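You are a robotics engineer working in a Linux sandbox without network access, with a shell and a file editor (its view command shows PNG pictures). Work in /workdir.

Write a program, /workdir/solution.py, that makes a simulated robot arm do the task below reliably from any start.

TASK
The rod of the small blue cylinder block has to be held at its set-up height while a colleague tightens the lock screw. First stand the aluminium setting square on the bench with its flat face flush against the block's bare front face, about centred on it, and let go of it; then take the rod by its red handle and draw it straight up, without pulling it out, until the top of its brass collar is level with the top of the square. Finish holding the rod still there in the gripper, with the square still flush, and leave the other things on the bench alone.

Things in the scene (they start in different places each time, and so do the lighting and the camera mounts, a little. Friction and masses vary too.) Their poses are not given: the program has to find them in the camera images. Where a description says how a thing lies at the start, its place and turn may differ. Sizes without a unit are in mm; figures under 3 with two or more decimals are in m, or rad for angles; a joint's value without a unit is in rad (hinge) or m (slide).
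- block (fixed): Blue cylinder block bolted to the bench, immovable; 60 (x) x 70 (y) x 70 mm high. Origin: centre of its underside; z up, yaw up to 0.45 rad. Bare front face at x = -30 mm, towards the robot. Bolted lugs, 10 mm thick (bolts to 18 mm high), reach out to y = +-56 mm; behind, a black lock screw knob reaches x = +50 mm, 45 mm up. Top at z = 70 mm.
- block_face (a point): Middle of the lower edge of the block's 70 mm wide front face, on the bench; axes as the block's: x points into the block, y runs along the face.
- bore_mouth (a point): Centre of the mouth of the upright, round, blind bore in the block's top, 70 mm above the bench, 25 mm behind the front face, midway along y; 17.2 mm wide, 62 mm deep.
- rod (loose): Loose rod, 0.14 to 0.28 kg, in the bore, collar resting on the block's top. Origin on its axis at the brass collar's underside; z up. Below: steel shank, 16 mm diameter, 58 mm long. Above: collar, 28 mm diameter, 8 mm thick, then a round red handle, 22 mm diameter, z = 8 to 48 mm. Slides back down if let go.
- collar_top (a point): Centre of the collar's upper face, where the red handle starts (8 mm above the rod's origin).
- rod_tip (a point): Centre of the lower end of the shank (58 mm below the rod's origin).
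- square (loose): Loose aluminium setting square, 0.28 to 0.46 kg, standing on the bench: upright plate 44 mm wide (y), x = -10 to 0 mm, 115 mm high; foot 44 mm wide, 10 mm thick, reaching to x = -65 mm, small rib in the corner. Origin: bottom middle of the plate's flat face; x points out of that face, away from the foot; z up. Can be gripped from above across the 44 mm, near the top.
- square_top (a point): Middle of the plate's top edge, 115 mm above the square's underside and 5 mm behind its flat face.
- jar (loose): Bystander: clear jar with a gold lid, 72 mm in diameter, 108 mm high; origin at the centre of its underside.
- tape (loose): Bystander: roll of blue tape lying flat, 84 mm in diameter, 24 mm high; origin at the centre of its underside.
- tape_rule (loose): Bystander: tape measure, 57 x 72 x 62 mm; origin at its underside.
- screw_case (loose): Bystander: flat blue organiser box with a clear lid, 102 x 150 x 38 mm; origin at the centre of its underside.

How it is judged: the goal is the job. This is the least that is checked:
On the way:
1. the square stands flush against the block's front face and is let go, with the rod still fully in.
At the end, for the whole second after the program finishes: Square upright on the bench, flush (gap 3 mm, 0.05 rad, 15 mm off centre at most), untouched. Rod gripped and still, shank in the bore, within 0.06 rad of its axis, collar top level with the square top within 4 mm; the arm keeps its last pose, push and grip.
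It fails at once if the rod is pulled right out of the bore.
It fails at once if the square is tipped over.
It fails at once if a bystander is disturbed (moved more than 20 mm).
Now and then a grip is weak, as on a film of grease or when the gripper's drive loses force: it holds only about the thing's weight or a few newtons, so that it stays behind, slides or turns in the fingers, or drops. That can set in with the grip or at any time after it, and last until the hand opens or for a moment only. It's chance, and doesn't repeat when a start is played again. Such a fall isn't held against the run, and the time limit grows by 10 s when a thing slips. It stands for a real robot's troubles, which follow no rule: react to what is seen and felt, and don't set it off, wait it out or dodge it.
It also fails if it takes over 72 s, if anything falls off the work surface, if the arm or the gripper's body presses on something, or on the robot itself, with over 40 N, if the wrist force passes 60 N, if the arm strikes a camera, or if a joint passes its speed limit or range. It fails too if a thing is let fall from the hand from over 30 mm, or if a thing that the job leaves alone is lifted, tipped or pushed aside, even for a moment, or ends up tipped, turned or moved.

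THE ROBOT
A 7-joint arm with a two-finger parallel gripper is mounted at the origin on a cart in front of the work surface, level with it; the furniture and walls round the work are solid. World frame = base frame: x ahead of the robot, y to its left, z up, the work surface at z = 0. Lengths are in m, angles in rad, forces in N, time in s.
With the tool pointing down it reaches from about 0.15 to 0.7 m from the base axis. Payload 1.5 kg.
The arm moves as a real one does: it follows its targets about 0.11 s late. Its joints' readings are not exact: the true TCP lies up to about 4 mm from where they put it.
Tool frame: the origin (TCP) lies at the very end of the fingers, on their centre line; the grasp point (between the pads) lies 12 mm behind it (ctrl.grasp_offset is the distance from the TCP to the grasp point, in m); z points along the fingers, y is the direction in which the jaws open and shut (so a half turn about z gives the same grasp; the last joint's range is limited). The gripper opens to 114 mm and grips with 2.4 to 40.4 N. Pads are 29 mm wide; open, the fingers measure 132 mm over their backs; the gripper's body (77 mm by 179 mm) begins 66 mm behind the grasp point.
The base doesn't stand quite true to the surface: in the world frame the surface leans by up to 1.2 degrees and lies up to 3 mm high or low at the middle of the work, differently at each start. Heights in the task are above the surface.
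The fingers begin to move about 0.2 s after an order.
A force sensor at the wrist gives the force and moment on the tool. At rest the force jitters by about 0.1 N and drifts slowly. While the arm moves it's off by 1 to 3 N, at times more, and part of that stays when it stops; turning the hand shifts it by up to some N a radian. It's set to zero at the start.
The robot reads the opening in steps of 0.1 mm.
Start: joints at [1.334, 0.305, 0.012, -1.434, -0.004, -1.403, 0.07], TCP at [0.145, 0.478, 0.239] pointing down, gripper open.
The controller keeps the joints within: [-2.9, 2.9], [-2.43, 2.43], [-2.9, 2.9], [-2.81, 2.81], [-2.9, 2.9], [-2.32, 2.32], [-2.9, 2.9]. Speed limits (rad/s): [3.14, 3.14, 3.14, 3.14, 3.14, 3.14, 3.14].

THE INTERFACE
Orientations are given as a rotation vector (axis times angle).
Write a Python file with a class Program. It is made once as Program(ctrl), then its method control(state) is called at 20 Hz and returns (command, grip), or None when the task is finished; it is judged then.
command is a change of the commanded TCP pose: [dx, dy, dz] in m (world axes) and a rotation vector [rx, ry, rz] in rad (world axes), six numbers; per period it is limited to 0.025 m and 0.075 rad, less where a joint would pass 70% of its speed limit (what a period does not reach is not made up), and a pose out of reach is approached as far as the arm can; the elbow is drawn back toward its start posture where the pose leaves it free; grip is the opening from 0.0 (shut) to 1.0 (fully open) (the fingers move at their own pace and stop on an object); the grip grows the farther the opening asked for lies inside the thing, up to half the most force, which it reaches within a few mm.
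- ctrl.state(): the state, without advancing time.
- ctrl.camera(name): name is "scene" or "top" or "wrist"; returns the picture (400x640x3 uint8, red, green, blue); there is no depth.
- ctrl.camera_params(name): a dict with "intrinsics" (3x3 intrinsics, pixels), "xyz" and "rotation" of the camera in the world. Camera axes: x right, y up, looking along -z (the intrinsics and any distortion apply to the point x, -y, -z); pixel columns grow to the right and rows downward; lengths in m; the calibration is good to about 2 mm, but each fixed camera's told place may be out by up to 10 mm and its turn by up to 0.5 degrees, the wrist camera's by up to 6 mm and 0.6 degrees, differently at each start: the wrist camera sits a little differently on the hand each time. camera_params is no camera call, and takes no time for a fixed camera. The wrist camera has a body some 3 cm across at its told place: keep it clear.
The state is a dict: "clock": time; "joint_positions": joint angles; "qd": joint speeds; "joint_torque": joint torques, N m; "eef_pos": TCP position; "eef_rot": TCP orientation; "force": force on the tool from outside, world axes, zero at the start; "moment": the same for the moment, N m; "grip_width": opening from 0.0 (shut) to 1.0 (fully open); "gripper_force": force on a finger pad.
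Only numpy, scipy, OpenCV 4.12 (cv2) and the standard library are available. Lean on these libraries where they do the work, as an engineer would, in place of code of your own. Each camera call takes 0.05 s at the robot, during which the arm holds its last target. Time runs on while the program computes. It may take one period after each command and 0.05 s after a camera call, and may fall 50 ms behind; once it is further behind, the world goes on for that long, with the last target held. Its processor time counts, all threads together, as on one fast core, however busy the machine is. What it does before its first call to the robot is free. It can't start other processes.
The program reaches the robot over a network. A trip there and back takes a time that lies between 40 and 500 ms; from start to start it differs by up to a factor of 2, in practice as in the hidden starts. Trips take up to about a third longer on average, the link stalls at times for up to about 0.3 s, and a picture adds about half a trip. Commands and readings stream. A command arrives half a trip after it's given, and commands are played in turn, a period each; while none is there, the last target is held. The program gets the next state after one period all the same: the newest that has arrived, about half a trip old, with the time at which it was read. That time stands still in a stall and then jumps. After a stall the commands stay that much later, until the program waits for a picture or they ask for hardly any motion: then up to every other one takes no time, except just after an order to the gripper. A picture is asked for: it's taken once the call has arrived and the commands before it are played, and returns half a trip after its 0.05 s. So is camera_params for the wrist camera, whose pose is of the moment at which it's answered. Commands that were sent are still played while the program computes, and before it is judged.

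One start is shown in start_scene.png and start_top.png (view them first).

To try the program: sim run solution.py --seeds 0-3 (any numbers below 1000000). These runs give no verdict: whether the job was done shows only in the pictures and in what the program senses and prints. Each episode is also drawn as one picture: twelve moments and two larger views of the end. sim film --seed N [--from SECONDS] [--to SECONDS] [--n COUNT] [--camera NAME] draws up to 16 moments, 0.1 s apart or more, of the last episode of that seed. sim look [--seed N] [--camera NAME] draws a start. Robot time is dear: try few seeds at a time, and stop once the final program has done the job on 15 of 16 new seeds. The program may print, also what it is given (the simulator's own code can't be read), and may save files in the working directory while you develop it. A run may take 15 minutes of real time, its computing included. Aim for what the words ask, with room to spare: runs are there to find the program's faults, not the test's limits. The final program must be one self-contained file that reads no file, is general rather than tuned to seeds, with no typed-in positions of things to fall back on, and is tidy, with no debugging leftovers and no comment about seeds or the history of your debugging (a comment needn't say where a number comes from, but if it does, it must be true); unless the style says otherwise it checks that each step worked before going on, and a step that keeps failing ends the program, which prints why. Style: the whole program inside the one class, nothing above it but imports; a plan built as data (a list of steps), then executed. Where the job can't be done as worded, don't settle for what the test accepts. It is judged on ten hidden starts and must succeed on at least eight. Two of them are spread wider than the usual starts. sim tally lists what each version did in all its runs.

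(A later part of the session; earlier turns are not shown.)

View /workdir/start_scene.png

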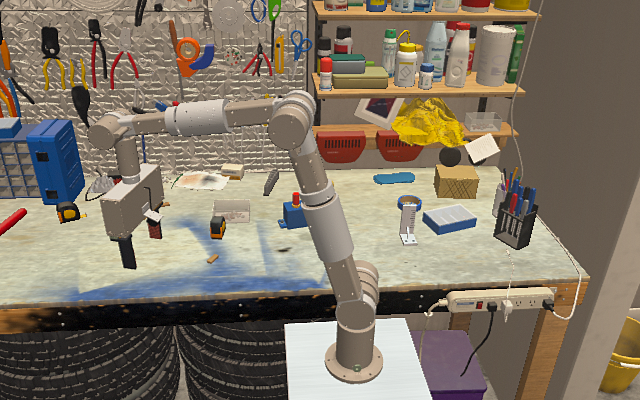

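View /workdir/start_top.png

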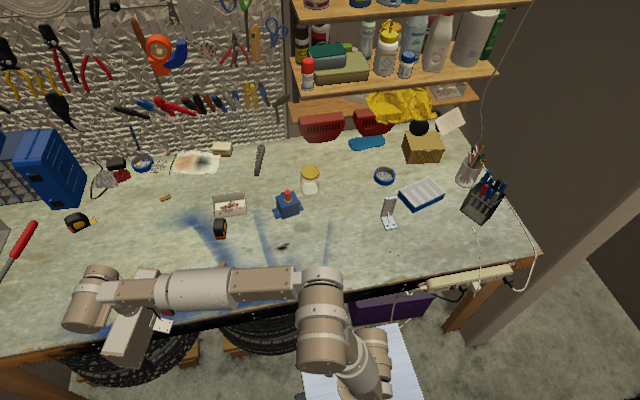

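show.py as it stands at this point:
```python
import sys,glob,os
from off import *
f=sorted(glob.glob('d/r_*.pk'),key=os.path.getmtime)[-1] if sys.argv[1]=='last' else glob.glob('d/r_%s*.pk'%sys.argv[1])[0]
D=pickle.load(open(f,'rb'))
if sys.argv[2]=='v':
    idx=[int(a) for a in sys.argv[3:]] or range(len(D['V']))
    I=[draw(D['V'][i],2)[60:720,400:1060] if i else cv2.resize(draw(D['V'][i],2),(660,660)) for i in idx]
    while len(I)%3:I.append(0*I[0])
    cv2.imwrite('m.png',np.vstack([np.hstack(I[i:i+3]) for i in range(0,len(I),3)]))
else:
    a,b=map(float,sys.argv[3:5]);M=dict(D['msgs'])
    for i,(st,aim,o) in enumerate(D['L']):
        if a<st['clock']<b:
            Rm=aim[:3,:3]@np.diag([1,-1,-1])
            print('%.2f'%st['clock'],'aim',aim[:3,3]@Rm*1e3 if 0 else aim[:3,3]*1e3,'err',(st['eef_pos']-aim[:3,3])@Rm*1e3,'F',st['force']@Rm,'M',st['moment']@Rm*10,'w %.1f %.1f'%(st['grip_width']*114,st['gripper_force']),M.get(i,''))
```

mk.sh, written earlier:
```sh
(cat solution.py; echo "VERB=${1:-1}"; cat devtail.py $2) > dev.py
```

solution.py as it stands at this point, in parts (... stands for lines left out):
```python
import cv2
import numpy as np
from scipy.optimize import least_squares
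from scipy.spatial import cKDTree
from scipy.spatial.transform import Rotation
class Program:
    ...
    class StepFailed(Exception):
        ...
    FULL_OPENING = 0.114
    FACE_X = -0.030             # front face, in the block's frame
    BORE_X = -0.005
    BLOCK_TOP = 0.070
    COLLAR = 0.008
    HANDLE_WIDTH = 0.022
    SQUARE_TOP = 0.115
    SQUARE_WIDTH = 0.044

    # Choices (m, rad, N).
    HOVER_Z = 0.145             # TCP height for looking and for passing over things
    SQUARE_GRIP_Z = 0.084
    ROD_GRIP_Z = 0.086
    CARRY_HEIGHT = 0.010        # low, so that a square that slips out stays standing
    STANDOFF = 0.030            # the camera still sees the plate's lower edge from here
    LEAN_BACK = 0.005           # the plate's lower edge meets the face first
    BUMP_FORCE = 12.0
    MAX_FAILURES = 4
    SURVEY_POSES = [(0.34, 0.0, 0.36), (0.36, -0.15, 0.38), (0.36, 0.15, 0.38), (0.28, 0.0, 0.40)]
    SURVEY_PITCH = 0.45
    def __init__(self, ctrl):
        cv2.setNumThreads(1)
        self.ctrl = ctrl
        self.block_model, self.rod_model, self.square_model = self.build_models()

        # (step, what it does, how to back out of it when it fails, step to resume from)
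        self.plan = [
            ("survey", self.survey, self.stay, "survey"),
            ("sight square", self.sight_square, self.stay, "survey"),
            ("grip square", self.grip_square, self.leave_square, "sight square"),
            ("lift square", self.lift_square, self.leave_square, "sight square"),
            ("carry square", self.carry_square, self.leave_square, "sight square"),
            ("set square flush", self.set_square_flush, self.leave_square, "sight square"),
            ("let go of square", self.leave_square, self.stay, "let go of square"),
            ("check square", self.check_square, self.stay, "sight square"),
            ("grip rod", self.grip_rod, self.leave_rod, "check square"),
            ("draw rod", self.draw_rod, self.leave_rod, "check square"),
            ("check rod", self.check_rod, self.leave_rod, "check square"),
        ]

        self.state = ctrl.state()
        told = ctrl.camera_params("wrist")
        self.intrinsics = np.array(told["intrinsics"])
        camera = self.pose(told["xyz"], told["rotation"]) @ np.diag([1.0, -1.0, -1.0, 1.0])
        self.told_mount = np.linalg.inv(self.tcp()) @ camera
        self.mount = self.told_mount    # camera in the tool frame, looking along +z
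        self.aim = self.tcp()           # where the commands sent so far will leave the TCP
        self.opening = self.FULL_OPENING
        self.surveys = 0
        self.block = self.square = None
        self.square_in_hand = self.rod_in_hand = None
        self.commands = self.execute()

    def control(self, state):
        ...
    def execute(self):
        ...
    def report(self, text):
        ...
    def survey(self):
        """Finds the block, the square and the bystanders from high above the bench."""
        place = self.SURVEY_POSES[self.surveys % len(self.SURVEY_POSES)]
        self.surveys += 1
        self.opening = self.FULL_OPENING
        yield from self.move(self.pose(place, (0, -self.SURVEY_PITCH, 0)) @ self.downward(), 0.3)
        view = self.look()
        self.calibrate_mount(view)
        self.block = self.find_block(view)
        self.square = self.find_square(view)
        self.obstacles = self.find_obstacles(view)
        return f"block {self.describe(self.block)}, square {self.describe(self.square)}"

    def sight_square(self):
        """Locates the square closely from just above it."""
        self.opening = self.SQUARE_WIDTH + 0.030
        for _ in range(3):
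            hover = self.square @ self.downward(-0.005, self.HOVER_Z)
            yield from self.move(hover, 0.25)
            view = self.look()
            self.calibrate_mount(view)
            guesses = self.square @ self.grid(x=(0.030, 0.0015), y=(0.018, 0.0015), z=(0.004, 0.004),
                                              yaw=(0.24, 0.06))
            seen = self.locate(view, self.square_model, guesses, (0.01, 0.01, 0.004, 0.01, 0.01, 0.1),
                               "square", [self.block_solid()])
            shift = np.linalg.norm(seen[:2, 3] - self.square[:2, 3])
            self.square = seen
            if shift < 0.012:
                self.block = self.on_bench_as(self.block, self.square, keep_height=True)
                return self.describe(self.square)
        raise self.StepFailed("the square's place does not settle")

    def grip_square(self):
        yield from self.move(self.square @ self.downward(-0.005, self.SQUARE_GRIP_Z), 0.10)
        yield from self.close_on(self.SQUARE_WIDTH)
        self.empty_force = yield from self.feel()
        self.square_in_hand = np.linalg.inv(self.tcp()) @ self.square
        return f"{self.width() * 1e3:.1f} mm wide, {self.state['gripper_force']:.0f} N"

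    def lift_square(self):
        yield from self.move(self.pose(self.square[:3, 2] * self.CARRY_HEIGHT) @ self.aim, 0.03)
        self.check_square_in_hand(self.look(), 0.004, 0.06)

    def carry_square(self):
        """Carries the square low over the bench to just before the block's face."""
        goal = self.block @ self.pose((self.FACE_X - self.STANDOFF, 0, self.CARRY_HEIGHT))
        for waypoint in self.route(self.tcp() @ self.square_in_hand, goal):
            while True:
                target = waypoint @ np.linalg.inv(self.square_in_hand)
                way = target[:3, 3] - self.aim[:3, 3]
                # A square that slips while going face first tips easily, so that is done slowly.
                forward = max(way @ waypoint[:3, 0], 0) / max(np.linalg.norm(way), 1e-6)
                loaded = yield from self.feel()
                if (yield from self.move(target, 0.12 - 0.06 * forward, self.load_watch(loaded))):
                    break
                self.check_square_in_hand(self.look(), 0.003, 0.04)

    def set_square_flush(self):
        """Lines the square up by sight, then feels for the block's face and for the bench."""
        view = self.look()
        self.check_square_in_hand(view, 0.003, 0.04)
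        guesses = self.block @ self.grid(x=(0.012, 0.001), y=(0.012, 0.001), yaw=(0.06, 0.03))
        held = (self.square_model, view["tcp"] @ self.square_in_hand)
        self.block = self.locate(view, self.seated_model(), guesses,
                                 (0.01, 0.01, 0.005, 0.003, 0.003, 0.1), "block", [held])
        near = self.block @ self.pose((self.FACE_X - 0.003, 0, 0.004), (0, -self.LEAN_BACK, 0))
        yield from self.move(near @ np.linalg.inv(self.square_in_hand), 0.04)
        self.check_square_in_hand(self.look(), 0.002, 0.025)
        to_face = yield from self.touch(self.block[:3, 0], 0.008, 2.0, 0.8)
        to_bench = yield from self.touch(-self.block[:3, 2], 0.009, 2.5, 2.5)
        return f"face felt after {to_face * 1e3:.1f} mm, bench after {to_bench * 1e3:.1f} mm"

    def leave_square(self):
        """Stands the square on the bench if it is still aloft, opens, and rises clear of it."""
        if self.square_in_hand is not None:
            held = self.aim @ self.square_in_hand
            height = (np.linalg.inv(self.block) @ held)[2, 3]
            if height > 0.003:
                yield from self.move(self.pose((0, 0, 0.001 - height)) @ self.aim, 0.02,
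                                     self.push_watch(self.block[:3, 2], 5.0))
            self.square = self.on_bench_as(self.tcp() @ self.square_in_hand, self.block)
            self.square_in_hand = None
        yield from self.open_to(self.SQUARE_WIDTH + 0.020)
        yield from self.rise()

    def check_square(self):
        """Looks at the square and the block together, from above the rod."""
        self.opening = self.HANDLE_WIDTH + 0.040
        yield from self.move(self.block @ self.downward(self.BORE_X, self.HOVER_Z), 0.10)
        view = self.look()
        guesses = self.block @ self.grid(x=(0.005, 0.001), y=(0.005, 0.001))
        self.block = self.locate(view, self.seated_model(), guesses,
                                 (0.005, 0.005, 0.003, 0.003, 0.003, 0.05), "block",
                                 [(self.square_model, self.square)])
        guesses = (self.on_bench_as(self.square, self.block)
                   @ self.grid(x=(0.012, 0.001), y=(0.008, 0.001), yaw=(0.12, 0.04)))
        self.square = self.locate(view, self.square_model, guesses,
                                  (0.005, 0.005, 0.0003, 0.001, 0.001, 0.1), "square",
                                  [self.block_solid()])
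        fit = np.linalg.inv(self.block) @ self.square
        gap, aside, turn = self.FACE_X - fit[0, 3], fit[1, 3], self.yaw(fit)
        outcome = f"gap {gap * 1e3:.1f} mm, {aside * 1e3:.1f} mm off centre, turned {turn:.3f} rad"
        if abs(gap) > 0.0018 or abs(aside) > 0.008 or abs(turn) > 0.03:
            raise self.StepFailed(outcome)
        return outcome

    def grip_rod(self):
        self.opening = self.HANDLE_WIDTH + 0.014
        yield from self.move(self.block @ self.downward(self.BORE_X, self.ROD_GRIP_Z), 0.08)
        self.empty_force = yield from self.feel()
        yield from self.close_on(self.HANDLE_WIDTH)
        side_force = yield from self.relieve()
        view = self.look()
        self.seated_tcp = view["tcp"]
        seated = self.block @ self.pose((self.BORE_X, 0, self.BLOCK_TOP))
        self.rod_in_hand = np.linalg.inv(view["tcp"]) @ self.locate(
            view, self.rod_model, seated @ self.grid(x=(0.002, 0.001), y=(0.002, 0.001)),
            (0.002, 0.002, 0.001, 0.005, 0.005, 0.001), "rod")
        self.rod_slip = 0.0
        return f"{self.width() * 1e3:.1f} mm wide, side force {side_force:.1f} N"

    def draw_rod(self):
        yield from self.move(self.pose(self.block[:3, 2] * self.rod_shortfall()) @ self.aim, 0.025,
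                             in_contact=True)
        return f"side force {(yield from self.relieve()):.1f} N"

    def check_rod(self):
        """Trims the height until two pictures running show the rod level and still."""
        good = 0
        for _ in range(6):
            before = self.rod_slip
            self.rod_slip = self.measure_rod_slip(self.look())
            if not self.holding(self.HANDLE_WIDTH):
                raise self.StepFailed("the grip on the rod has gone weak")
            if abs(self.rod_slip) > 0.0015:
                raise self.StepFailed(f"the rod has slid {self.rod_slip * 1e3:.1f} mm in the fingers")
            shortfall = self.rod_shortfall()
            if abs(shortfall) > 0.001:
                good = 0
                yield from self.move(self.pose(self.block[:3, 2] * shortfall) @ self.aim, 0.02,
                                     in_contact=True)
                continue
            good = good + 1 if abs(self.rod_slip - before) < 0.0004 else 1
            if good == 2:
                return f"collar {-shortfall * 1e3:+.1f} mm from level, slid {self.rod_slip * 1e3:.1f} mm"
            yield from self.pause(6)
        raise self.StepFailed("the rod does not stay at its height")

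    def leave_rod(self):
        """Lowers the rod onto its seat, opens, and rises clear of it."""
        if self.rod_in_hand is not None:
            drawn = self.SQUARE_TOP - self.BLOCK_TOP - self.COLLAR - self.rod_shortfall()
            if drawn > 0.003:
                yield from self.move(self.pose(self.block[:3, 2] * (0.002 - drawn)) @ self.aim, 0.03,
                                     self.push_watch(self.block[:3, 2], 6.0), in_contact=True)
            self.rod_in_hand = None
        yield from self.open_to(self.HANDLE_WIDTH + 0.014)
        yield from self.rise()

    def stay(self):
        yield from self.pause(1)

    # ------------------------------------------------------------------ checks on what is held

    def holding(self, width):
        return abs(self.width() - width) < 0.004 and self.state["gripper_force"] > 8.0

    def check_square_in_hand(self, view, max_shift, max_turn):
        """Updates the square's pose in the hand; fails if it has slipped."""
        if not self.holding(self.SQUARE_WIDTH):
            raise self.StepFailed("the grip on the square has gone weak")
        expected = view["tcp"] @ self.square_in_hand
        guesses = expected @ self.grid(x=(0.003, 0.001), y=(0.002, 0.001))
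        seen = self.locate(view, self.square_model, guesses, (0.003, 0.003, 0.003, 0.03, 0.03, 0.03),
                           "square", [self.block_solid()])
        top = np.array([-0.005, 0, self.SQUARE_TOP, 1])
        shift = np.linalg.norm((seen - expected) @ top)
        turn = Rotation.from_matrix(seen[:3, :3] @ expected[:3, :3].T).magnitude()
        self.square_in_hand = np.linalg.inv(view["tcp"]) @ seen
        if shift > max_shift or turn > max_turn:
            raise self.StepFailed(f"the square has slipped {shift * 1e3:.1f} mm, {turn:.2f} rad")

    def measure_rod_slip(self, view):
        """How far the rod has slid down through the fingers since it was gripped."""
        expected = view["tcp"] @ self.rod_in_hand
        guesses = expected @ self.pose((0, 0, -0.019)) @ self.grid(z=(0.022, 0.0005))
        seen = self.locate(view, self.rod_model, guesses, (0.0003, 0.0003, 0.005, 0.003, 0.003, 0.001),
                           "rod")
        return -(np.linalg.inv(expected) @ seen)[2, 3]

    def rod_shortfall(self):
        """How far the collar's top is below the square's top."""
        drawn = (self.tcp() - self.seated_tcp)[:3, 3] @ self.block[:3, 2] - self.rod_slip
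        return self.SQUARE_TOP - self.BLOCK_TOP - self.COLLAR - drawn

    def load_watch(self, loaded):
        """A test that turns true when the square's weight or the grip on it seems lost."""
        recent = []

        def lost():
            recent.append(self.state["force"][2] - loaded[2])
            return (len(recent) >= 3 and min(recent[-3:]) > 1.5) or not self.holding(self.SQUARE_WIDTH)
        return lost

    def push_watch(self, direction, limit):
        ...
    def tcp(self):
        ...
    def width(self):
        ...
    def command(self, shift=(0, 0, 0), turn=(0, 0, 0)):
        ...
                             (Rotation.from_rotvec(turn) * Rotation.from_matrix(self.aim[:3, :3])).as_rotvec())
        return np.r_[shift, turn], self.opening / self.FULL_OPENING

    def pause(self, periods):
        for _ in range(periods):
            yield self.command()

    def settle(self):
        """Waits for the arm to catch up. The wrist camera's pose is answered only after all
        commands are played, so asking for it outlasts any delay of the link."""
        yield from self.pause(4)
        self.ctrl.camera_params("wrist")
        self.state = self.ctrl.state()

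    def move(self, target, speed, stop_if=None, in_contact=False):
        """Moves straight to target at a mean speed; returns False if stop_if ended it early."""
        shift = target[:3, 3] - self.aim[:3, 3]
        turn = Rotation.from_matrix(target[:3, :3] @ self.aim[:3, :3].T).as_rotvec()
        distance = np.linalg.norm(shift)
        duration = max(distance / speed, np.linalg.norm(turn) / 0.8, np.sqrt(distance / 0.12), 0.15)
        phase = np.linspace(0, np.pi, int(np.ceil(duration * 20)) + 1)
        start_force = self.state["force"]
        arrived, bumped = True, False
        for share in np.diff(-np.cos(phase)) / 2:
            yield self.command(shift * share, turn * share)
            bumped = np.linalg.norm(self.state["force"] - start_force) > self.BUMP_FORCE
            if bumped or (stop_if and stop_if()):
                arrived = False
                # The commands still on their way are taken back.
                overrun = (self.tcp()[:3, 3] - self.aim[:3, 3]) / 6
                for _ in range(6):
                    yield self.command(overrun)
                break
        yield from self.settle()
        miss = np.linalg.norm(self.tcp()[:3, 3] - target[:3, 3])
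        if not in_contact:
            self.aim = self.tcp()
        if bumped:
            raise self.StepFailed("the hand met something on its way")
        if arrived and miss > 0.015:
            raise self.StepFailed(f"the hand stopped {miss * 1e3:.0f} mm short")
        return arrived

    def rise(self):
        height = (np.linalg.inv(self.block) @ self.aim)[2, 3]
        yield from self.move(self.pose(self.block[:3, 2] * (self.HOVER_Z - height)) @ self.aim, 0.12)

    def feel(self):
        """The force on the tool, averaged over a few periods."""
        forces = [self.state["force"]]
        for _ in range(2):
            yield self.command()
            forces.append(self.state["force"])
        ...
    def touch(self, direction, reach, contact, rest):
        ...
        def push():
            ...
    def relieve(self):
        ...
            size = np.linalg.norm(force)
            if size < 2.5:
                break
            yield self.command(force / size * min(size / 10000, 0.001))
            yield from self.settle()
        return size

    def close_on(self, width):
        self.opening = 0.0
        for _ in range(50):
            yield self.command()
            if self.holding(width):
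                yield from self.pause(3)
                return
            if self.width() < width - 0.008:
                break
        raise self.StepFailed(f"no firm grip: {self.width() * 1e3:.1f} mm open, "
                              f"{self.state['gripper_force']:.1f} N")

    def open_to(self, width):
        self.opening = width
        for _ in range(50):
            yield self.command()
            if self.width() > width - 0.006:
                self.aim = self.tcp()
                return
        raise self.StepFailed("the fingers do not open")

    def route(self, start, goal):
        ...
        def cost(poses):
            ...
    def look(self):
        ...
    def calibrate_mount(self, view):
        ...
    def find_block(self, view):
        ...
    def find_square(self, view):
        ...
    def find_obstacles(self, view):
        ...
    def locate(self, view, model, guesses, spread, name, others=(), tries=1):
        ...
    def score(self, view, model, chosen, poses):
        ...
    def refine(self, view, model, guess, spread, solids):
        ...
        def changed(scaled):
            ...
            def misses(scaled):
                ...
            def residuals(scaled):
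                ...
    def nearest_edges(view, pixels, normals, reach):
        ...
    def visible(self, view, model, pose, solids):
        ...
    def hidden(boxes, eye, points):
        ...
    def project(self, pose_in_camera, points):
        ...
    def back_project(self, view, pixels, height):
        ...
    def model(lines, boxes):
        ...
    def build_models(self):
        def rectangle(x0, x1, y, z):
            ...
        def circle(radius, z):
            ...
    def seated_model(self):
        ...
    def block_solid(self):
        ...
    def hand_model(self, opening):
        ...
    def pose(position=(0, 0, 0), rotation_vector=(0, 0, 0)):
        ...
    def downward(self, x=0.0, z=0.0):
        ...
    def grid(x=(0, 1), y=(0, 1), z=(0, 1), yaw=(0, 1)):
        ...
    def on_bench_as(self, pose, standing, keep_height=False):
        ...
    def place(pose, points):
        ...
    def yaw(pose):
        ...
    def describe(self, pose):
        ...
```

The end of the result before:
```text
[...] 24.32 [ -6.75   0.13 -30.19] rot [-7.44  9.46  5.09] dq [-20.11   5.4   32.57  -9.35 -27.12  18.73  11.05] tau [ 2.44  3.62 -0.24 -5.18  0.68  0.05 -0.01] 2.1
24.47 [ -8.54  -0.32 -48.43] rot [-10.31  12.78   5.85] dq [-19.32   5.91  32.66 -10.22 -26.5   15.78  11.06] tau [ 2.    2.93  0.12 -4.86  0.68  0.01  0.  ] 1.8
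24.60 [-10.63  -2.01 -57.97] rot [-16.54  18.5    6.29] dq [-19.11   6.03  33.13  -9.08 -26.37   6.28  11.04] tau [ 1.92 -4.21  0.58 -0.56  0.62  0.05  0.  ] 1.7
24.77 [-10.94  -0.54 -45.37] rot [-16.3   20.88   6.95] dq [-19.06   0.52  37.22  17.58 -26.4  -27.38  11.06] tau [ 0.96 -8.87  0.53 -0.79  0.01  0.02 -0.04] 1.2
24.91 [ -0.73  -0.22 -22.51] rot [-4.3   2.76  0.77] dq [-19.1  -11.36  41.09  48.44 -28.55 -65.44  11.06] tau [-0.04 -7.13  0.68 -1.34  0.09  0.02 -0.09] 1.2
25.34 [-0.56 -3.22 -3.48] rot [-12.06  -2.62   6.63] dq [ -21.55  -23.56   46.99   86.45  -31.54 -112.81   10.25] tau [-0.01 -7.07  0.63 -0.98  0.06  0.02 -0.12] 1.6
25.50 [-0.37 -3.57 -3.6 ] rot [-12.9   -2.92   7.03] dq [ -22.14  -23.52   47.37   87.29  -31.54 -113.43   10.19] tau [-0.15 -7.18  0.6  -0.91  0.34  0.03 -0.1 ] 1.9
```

```bash
cd /workdir; python3 - <<'E'
import re
s=open('solution.py').read()
def between(a,b,new):
    global s
    i=s.index(a);j=s.index(b,i);s=s[:i]+new+s[j:]
def rep(a,b):
    global s
    assert s.count(a)==1,(a,s.count(a));s=s.replace(a,b)
rep("CARRY_HEIGHT = 0.010","CARRY_HEIGHT = 0.012")
rep('''            ("set square flush", self.set_square_flush, self.leave_square, "sight square"),
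''','''            ("line square up", self.line_square_up, self.leave_square, "sight square"),
            ("press square home", self.press_square_home, self.leave_square, "check square"),
''')
rep('''        view = self.look()
        self.calibrate_mount(view)
        self.block = self.find_block(view)''','''        view = self.look()
        self.aim = self.tcp()
        self.calibrate_mount(view)
        self.block = self.find_block(view)''')
between("    def grip_square","    def check_square(self)",'''    def grip_square(self):
        yield from self.move(self.square @ self.downward(-0.005, self.SQUARE_GRIP_Z), 0.08)
        yield from self.close_on(self.SQUARE_WIDTH)
        self.square_in_hand = np.linalg.inv(self.tcp()) @ self.square
        return f"{self.width() * 1e3:.1f} mm wide, {self.state['gripper_force']:.0f} N"

    def lift_square(self):
        yield from self.move(self.pose(self.square[:3, 2] * self.CARRY_HEIGHT) @ self.aim, 0.03)
        self.check_square_in_hand(self.look(), 0.006, 0.06, side_play=5)

    def carry_square(self):
        """Carries the square low over the bench to just before the block's face."""
        goal = self.block @ self.pose((self.FACE_X - self.STANDOFF, 0, self.CARRY_HEIGHT))
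        for waypoint in self.route(self.tcp() @ self.square_in_hand, goal):
            for _ in range(5):
                target = waypoint @ np.linalg.inv(self.square_in_hand)
                way = target[:3, 3] - self.aim[:3, 3]
                # A square that slips while going face first tips easily, so that is done slowly.
                forward = max(way @ waypoint[:3, 0], 0) / max(np.linalg.norm(way), 1e-6)
                loaded = yield from self.feel()
                if (yield from self.move(target, 0.10 - 0.05 * forward, self.load_watch(loaded))):
                    break
                self.check_square_in_hand(self.look(), 0.003, 0.04)
            else:
                raise self.StepFailed("the load on the hand keeps changing")

    def line_square_up(self):
        """Brings the square by sight to a few mm from the block's face and from the bench."""
        view = self.look()
        self.check_square_in_hand(view, 0.003, 0.04)
        guesses = self.block @ self.grid(x=(0.015, 0.001), y=(0.018, 0.001), z=(0.004, 0.004),
                                         yaw=(0.06, 0.03))
        self.block = self.locate(view, self.seated_model(), guesses, (0.01, 0.01, 0.005, 0.003, 0.003, 0.1),
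                                 "block", [(self.square_model, view["tcp"] @ self.square_in_hand)])
        near = self.block @ self.pose((self.FACE_X - 0.004, 0, 0.005), (0, -self.LEAN_BACK, 0))
        yield from self.move(near @ np.linalg.inv(self.square_in_hand), 0.03)
        self.check_square_in_hand(self.look(), 0.003, 0.03)

    def press_square_home(self):
        """Feels for the block's face and the bench, and rests the square lightly against both."""
        free = yield from self.feel()
        start = self.tcp()
        axes = np.array([self.block[:3, 0], -self.block[:3, 2]])
        pushes = yield from self.press(axes, np.array([2.5, 2.8]), free, 5.0)
        travel = axes @ (self.tcp() - start)[:3, 3] * 1e3
        outcome = "{:.1f} N on the face after {:.1f} mm, {:.1f} N on the bench after {:.1f} mm".format(
            pushes[0], travel[0], pushes[1], travel[1])
        if pushes.min() < 1.2:
            raise self.StepFailed(outcome)
        return outcome

    def leave_square(self):
        """Stands the square on the bench if it is still aloft, opens, and rises clear of it."""
        if self.square_in_hand is not None:
            height = (np.linalg.inv(self.block) @ self.tcp() @ self.square_in_hand)[2, 3]
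            if height > 0.004:
                yield from self.move(self.pose(self.block[:3, 2] * -height) @ self.aim, 0.02,
                                     self.push_watch(self.block[:3, 2], 5.0))
            self.square = self.on_bench_as(self.tcp() @ self.square_in_hand, self.block)
            self.square_in_hand = None
        yield from self.open_to(self.SQUARE_WIDTH + 0.030)
        yield from self.rise()

''')
between("    def grip_rod","    def stay",'''    def grip_rod(self):
        self.opening = self.HANDLE_WIDTH + 0.020
        yield from self.move(self.block @ self.downward(self.BORE_X, self.ROD_GRIP_Z), 0.06)
        self.free_force = yield from self.feel()
        yield from self.close_on(self.HANDLE_WIDTH)
        side_force = yield from self.relieve()
        view = self.look()
        seat = self.pose((self.BORE_X, 0, self.BLOCK_TOP))
        rod = self.locate(view, self.rod_model, self.block @ seat @ self.grid(x=(0.004, 0.001), y=(0.004, 0.001)),
                          (0.003, 0.003, 0.002, 0.003, 0.003, 0.001), "rod")
        self.rod_in_hand = np.linalg.inv(view["tcp"]) @ rod
        self.seated_height = self.rod_height(view, rod, 0.0)
        self.seated_tcp = view["tcp"]
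        return f"{self.width() * 1e3:.1f} mm wide, side force {side_force:.1f} N"

    def draw_rod(self):
        yield from self.move(self.pose(self.block[:3, 2] * (self.DRAW - self.hand_rise())) @ self.aim, 0.02,
                             lambda: not self.holding(self.HANDLE_WIDTH))
        return f"side force {(yield from self.relieve()):.1f} N"

    def check_rod(self):
        """Trims the height until two pictures running show the rod level and still."""
        level_slip = None
        for _ in range(6):
            view = self.look()
            if not self.holding(self.HANDLE_WIDTH):
                raise self.StepFailed("the grip on the rod has gone weak")
            gripped = view["tcp"] @ self.rod_in_hand
            guesses = gripped @ self.pose((0, 0, -0.018)) @ self.grid(z=(0.022, 0.0005))
            rod = self.locate(view, self.rod_model, guesses, (0.0003, 0.0003, 0.005, 0.003, 0.003, 0.001), "rod")
            slip = -(np.linalg.inv(gripped) @ rod)[2, 3]
            if abs(slip) > 0.002:
                self.rod_in_hand = np.linalg.inv(view["tcp"]) @ rod
                raise self.StepFailed(f"the rod has slid {slip * 1e3:.1f} mm in the fingers")
            by_arm = self.hand_rise() - slip - self.DRAW
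            by_sight = self.rod_height(view, rod, by_arm + self.DRAW) - self.seated_height - self.DRAW
            error = (by_arm + by_sight) / 2
            if abs(error) > 0.001:
                level_slip = None
                yield from self.move(self.pose(self.block[:3, 2] * -error) @ self.aim, 0.01)
            elif level_slip is not None and abs(slip - level_slip) < 0.0004:
                return (f"collar {by_sight * 1e3:+.1f} mm from level by sight, {by_arm * 1e3:+.1f} mm by the "
                        f"arm's readings, slid {slip * 1e3:.1f} mm")
            else:
                level_slip = slip
        raise self.StepFailed("the rod does not stay at its height")

    def leave_rod(self):
        """Lowers the rod onto its seat, opens, and rises clear of it."""
        if self.rod_in_hand is not None:
            drawn = (np.linalg.inv(self.block) @ self.tcp() @ self.rod_in_hand)[2, 3] - self.BLOCK_TOP
            if drawn > 0.004 and abs(self.width() - self.HANDLE_WIDTH) < 0.004:
                yield from self.move(self.pose(self.block[:3, 2] * (0.001 - drawn)) @ self.aim, 0.03,
                                     self.push_watch(self.block[:3, 2], 6.0))
            self.rod_in_hand = None
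        yield from self.open_to(self.HANDLE_WIDTH + 0.020)
        yield from self.rise()

''')
rep("    SQUARE_WIDTH = 0.044\n","    SQUARE_WIDTH = 0.044\n    DRAW = SQUARE_TOP - BLOCK_TOP - COLLAR\n")
rep("def check_square_in_hand(self, view, max_shift, max_turn):","def check_square_in_hand(self, view, max_shift, max_turn, side_play=1):")
rep('''        guesses = expected @ self.grid(x=(0.003, 0.001), y=(0.002, 0.001))
        seen = self.locate(view, self.square_model, guesses, (0.003, 0.003, 0.003, 0.03, 0.03, 0.03),
                           "square", [self.block_solid()])''','''        guesses = expected @ self.grid(x=(0.004, 0.0005), y=(0.001 * side_play, 0.0005))
        spread = (0.003, 0.0004 * side_play, 0.003, 0.002 * side_play, 0.03, 0.004 * side_play)
        seen = self.locate(view, self.square_model, guesses, spread, "square", [self.block_solid()])''')
between("    def measure_rod_slip","    def load_watch",'''    def rod_height(self, view, rod, expected):
        """Height of the collar's underside over the block's top, both seen in one picture."""
        guess = rod @ self.pose((-self.BORE_X, 0, -self.BLOCK_TOP - expected))
        block = self.locate(view, self.block_model, guess @ self.grid(x=(0.002, 0.0005), y=(0.002, 0.0005)),
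                            (0.001, 0.001, 0.003, 0.003, 0.003, 0.02), "block",
                            [(self.rod_model, rod), (self.square_model, self.square)])
        return (np.linalg.inv(block) @ rod)[2, 3] - self.BLOCK_TOP

    def hand_rise(self):
        return (self.tcp() - self.seated_tcp)[:3, 3] @ self.block[:3, 2]

''')
between("    def settle","    def rise",'''    def settle(self):
        """Waits for the arm to catch up. The wrist camera's pose is answered only after all
        commands are played, so asking for it outlasts any delay of the link."""
        yield from self.pause(3)
        deadline = None
        while deadline is None or self.state["clock"] < deadline:
            self.ctrl.camera_params("wrist")
            self.state = self.ctrl.state()
            deadline = deadline or self.state["clock"] + 0.5
            lag = np.linalg.norm(self.state["eef_pos"] - self.aim[:3, 3])
            if lag < 0.001 and np.abs(self.state["qd"]).max() < 0.015:
                break

    def move(self, target, speed, stop_if=None):
        """Moves straight to target at a mean speed; returns False if stop_if ended it early."""
        shift = target[:3, 3] - self.aim[:3, 3]
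        turn = Rotation.from_matrix(target[:3, :3] @ self.aim[:3, :3].T).as_rotvec()
        distance = np.linalg.norm(shift)
        duration = max(distance / speed, np.linalg.norm(turn) / 0.7, np.sqrt(distance / 0.1), 0.15)
        phase = np.linspace(0, np.pi, int(np.ceil(duration * 20)) + 1)
        start_force = self.state["force"]
        arrived, bumped = True, False
        for share in np.diff(-np.cos(phase)) / 2:
            yield self.command(shift * share, turn * share)
            bumped = np.linalg.norm(self.state["force"] - start_force) > self.BUMP_FORCE
            if bumped or (stop_if and stop_if()):
                arrived = False
                overrun = self.aim[:3, 3] - self.state["eef_pos"]
                for _ in range(6):
                    yield self.command(-overrun / 6)
                break
        yield from self.settle()
        miss = np.linalg.norm(self.state["eef_pos"] - target[:3, 3])
        if bumped:
            raise self.StepFailed("the hand met something on its way")
        if arrived and miss > 0.015:
            self.aim = self.tcp()
            raise self.StepFailed(f"the hand stopped {miss * 1e3:.0f} mm short")
        return arrived

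''')
between("    def touch","    def close_on",'''    def press(self, axes, wanted, free, timeout):
        """Seeks the wanted pushes (N) along the axes; returns the pushes reached.
        The servos build up force for as long as they lag their target, so the target is kept
        a little ahead of the hand, by less and less as the push grows."""
        start = self.state
        recent = []
        while True:
            recent = recent[-2:] + [axes @ (free - self.state["force"])]
            pushes = np.mean(recent, axis=0)
            if (len(recent) == 3 and np.all(np.abs(pushes - wanted) < 1.0)
                    or self.state["clock"] - start["clock"] > timeout
                    or np.abs(axes @ (self.state["eef_pos"] - start["eef_pos"])).max() > 0.012):
                yield self.command(axes @ (self.state["eef_pos"] - self.aim[:3, 3]) @ axes)
                return pushes
            lead = np.clip((wanted - pushes) * 0.0007, -0.002, 0.002)
            yield self.command(0.5 * (axes @ (self.state["eef_pos"] - self.aim[:3, 3]) + lead) @ axes)

    def relieve(self):
        """Yields sideways until the rod hardly presses on the bore; returns the force left."""
        pushes = yield from self.press(self.block[:3, :2].T, np.zeros(2), self.free_force, 1.5)
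        return np.linalg.norm(pushes)

''')
rep("""                self.aim = self.tcp()
                return
        raise self.StepFailed("the fingers""","""                return
        raise self.StepFailed("the fingers""")
open('solution.py','w').write(s)
E
sh mk.sh; sim run dev.py --seeds 0; python3 show.py last v
```

View /workdir/m.png

```text
seed 0: ran (33.86 s, 0.56 s of it while the program computed)
  peaks (forces smoothed over 0.04 s; joint_speed as a share of its limit): {'wrist_N': 5.1, 'joint_speed': 0.41}
  printed:
             0 hand [0.93] [339.3  -1.8 362.1] [180.   -26.03  -0.12] hand [-3.6  2.6 -2. ] [-179.83   -0.2     0.06]
             0 block [0.91 0.4  0.52] [675.9 240.2   0.3] [  0.47   0.3  -24.25] hand [ 138.8 -241.8  469.9] [ -4.84  25.9  -23.66]
             0 square [0.99 0.46 0.42 0.41 0.42 0.46] [ 569.1 -154.4   -4.3] [ 0.65 -0.   11.73] hand [ 42.4 153.4 428.7] [ 3.47 26.02 11.66]
      3.9 s  survey: block at (0.676, 0.240, 0.000), yaw -0.42, square at (0.569, -0.154, -0.004), yaw 0.20
             1 hand [0.92] [ 562.  -160.3  142.9] [-179.17   -0.03   11.79] hand [-3.7  2.7 -1.9] [-179.81   -0.03    0.06]
             1 square [0.86] [ 564.9 -158.5   -6.4] [ 1.01 -0.14 11.41] hand [ -0.6   3.1 147.4] [ 0.37 -0.07 -0.36]
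      7.4 s  sight square: at (0.565, -0.158, -0.006), yaw 0.20
     10.1 s  grip square: 43.8 mm wide, 20 N
             2 square [0.9] [ 564.9 -158.9    5.4] [ 1.18 -0.39 11.33] hand [ 4.9  0.4 84.2] [ 0.15 -0.24 -0.1 ]
     11.4 s  lift square: done
     18.1 s  carry square: done
             3 square [0.96] [621.3 265.9  13.2] [  0.93   0.45 -24.2 ] hand [ 5.2  0.  83.8] [ 0.17 -0.25 -0.09]
             3 block [0.8] [678.5 234.4   1.2] [  0.91   0.45 -24.33] hand [70.3  5.5 95. ] [ 0.15 -0.26 -0.22]
             4 square [0.99] [647.5 248.1   5.2] [  0.93  -0.29 -24.26] hand [ 5.3  0.6 85.1] [ 0.17 -0.69 -0.08]
     20.2 s  line square up: done
     22.1 s  press square home: 2.7 N on the face after 2.6 mm, 2.0 N on the bench after 8.4 mm
     24.5 s  let go of square: done
             5 block [0.86] [678.  234.6   0.5] [  0.99   0.51 -24.28] hand [  5.1   1.3 145.7] [ 0.02  0.07 -0.07]
             5 square [0.89] [650.8 248.3   0.8] [  0.98   0.5  -24.2 ] hand [-25.3  -0.1 145.7] [0.02 0.07 0.01]
     26.3 s  check square: gap 0.4 mm, 1.4 mm off centre, turned 0.001 rad
             6 rod [0.94] [672.2 235.3  68.9] [  0.99   0.49 -24.28] hand [-1.1  0.3 17.7] [ 0.04 -0.02 -0.01]
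             6 block [0.9] [677.8 234.    1. ] [  1.     0.52 -24.44] hand [ 5.1  0.2 85.5] [ 0.04  0.01 -0.16]
     29.3 s  grip rod: 21.5 mm wide, side force 0.1 N
     31.7 s  draw rod: side force 0.1 N
             7 rod [0.9] [672.3 234.7 105.7] [  1.06   0.45 -24.26] hand [-1.1  0.3 18.1] [ 0.06 -0.03 -0.01]
             7 block [0.83] [677.9 234.6   0.1] [  1.09   0.46 -24.36] hand [  4.8  -0.  123.7] [ 0.08 -0.02 -0.11]
             8 rod [0.93] [672.3 234.7 105.7] [  1.06   0.45 -24.26] hand [-1.1  0.3 18.1] [ 0.06 -0.03 -0.01]
             8 block [0.83] [677.9 234.6   0.1] [  1.08   0.46 -24.35] hand [  4.8  -0.  123.7] [ 0.08 -0.02 -0.1 ]
     32.4 s  check rod: collar +0.7 mm from level by sight, -0.2 mm by the arm's readings, slid 0.4 mm
    log 221610963_1940
seed 0 drawn, picture: /workdir/pics/film_4_0.png
1 run
```

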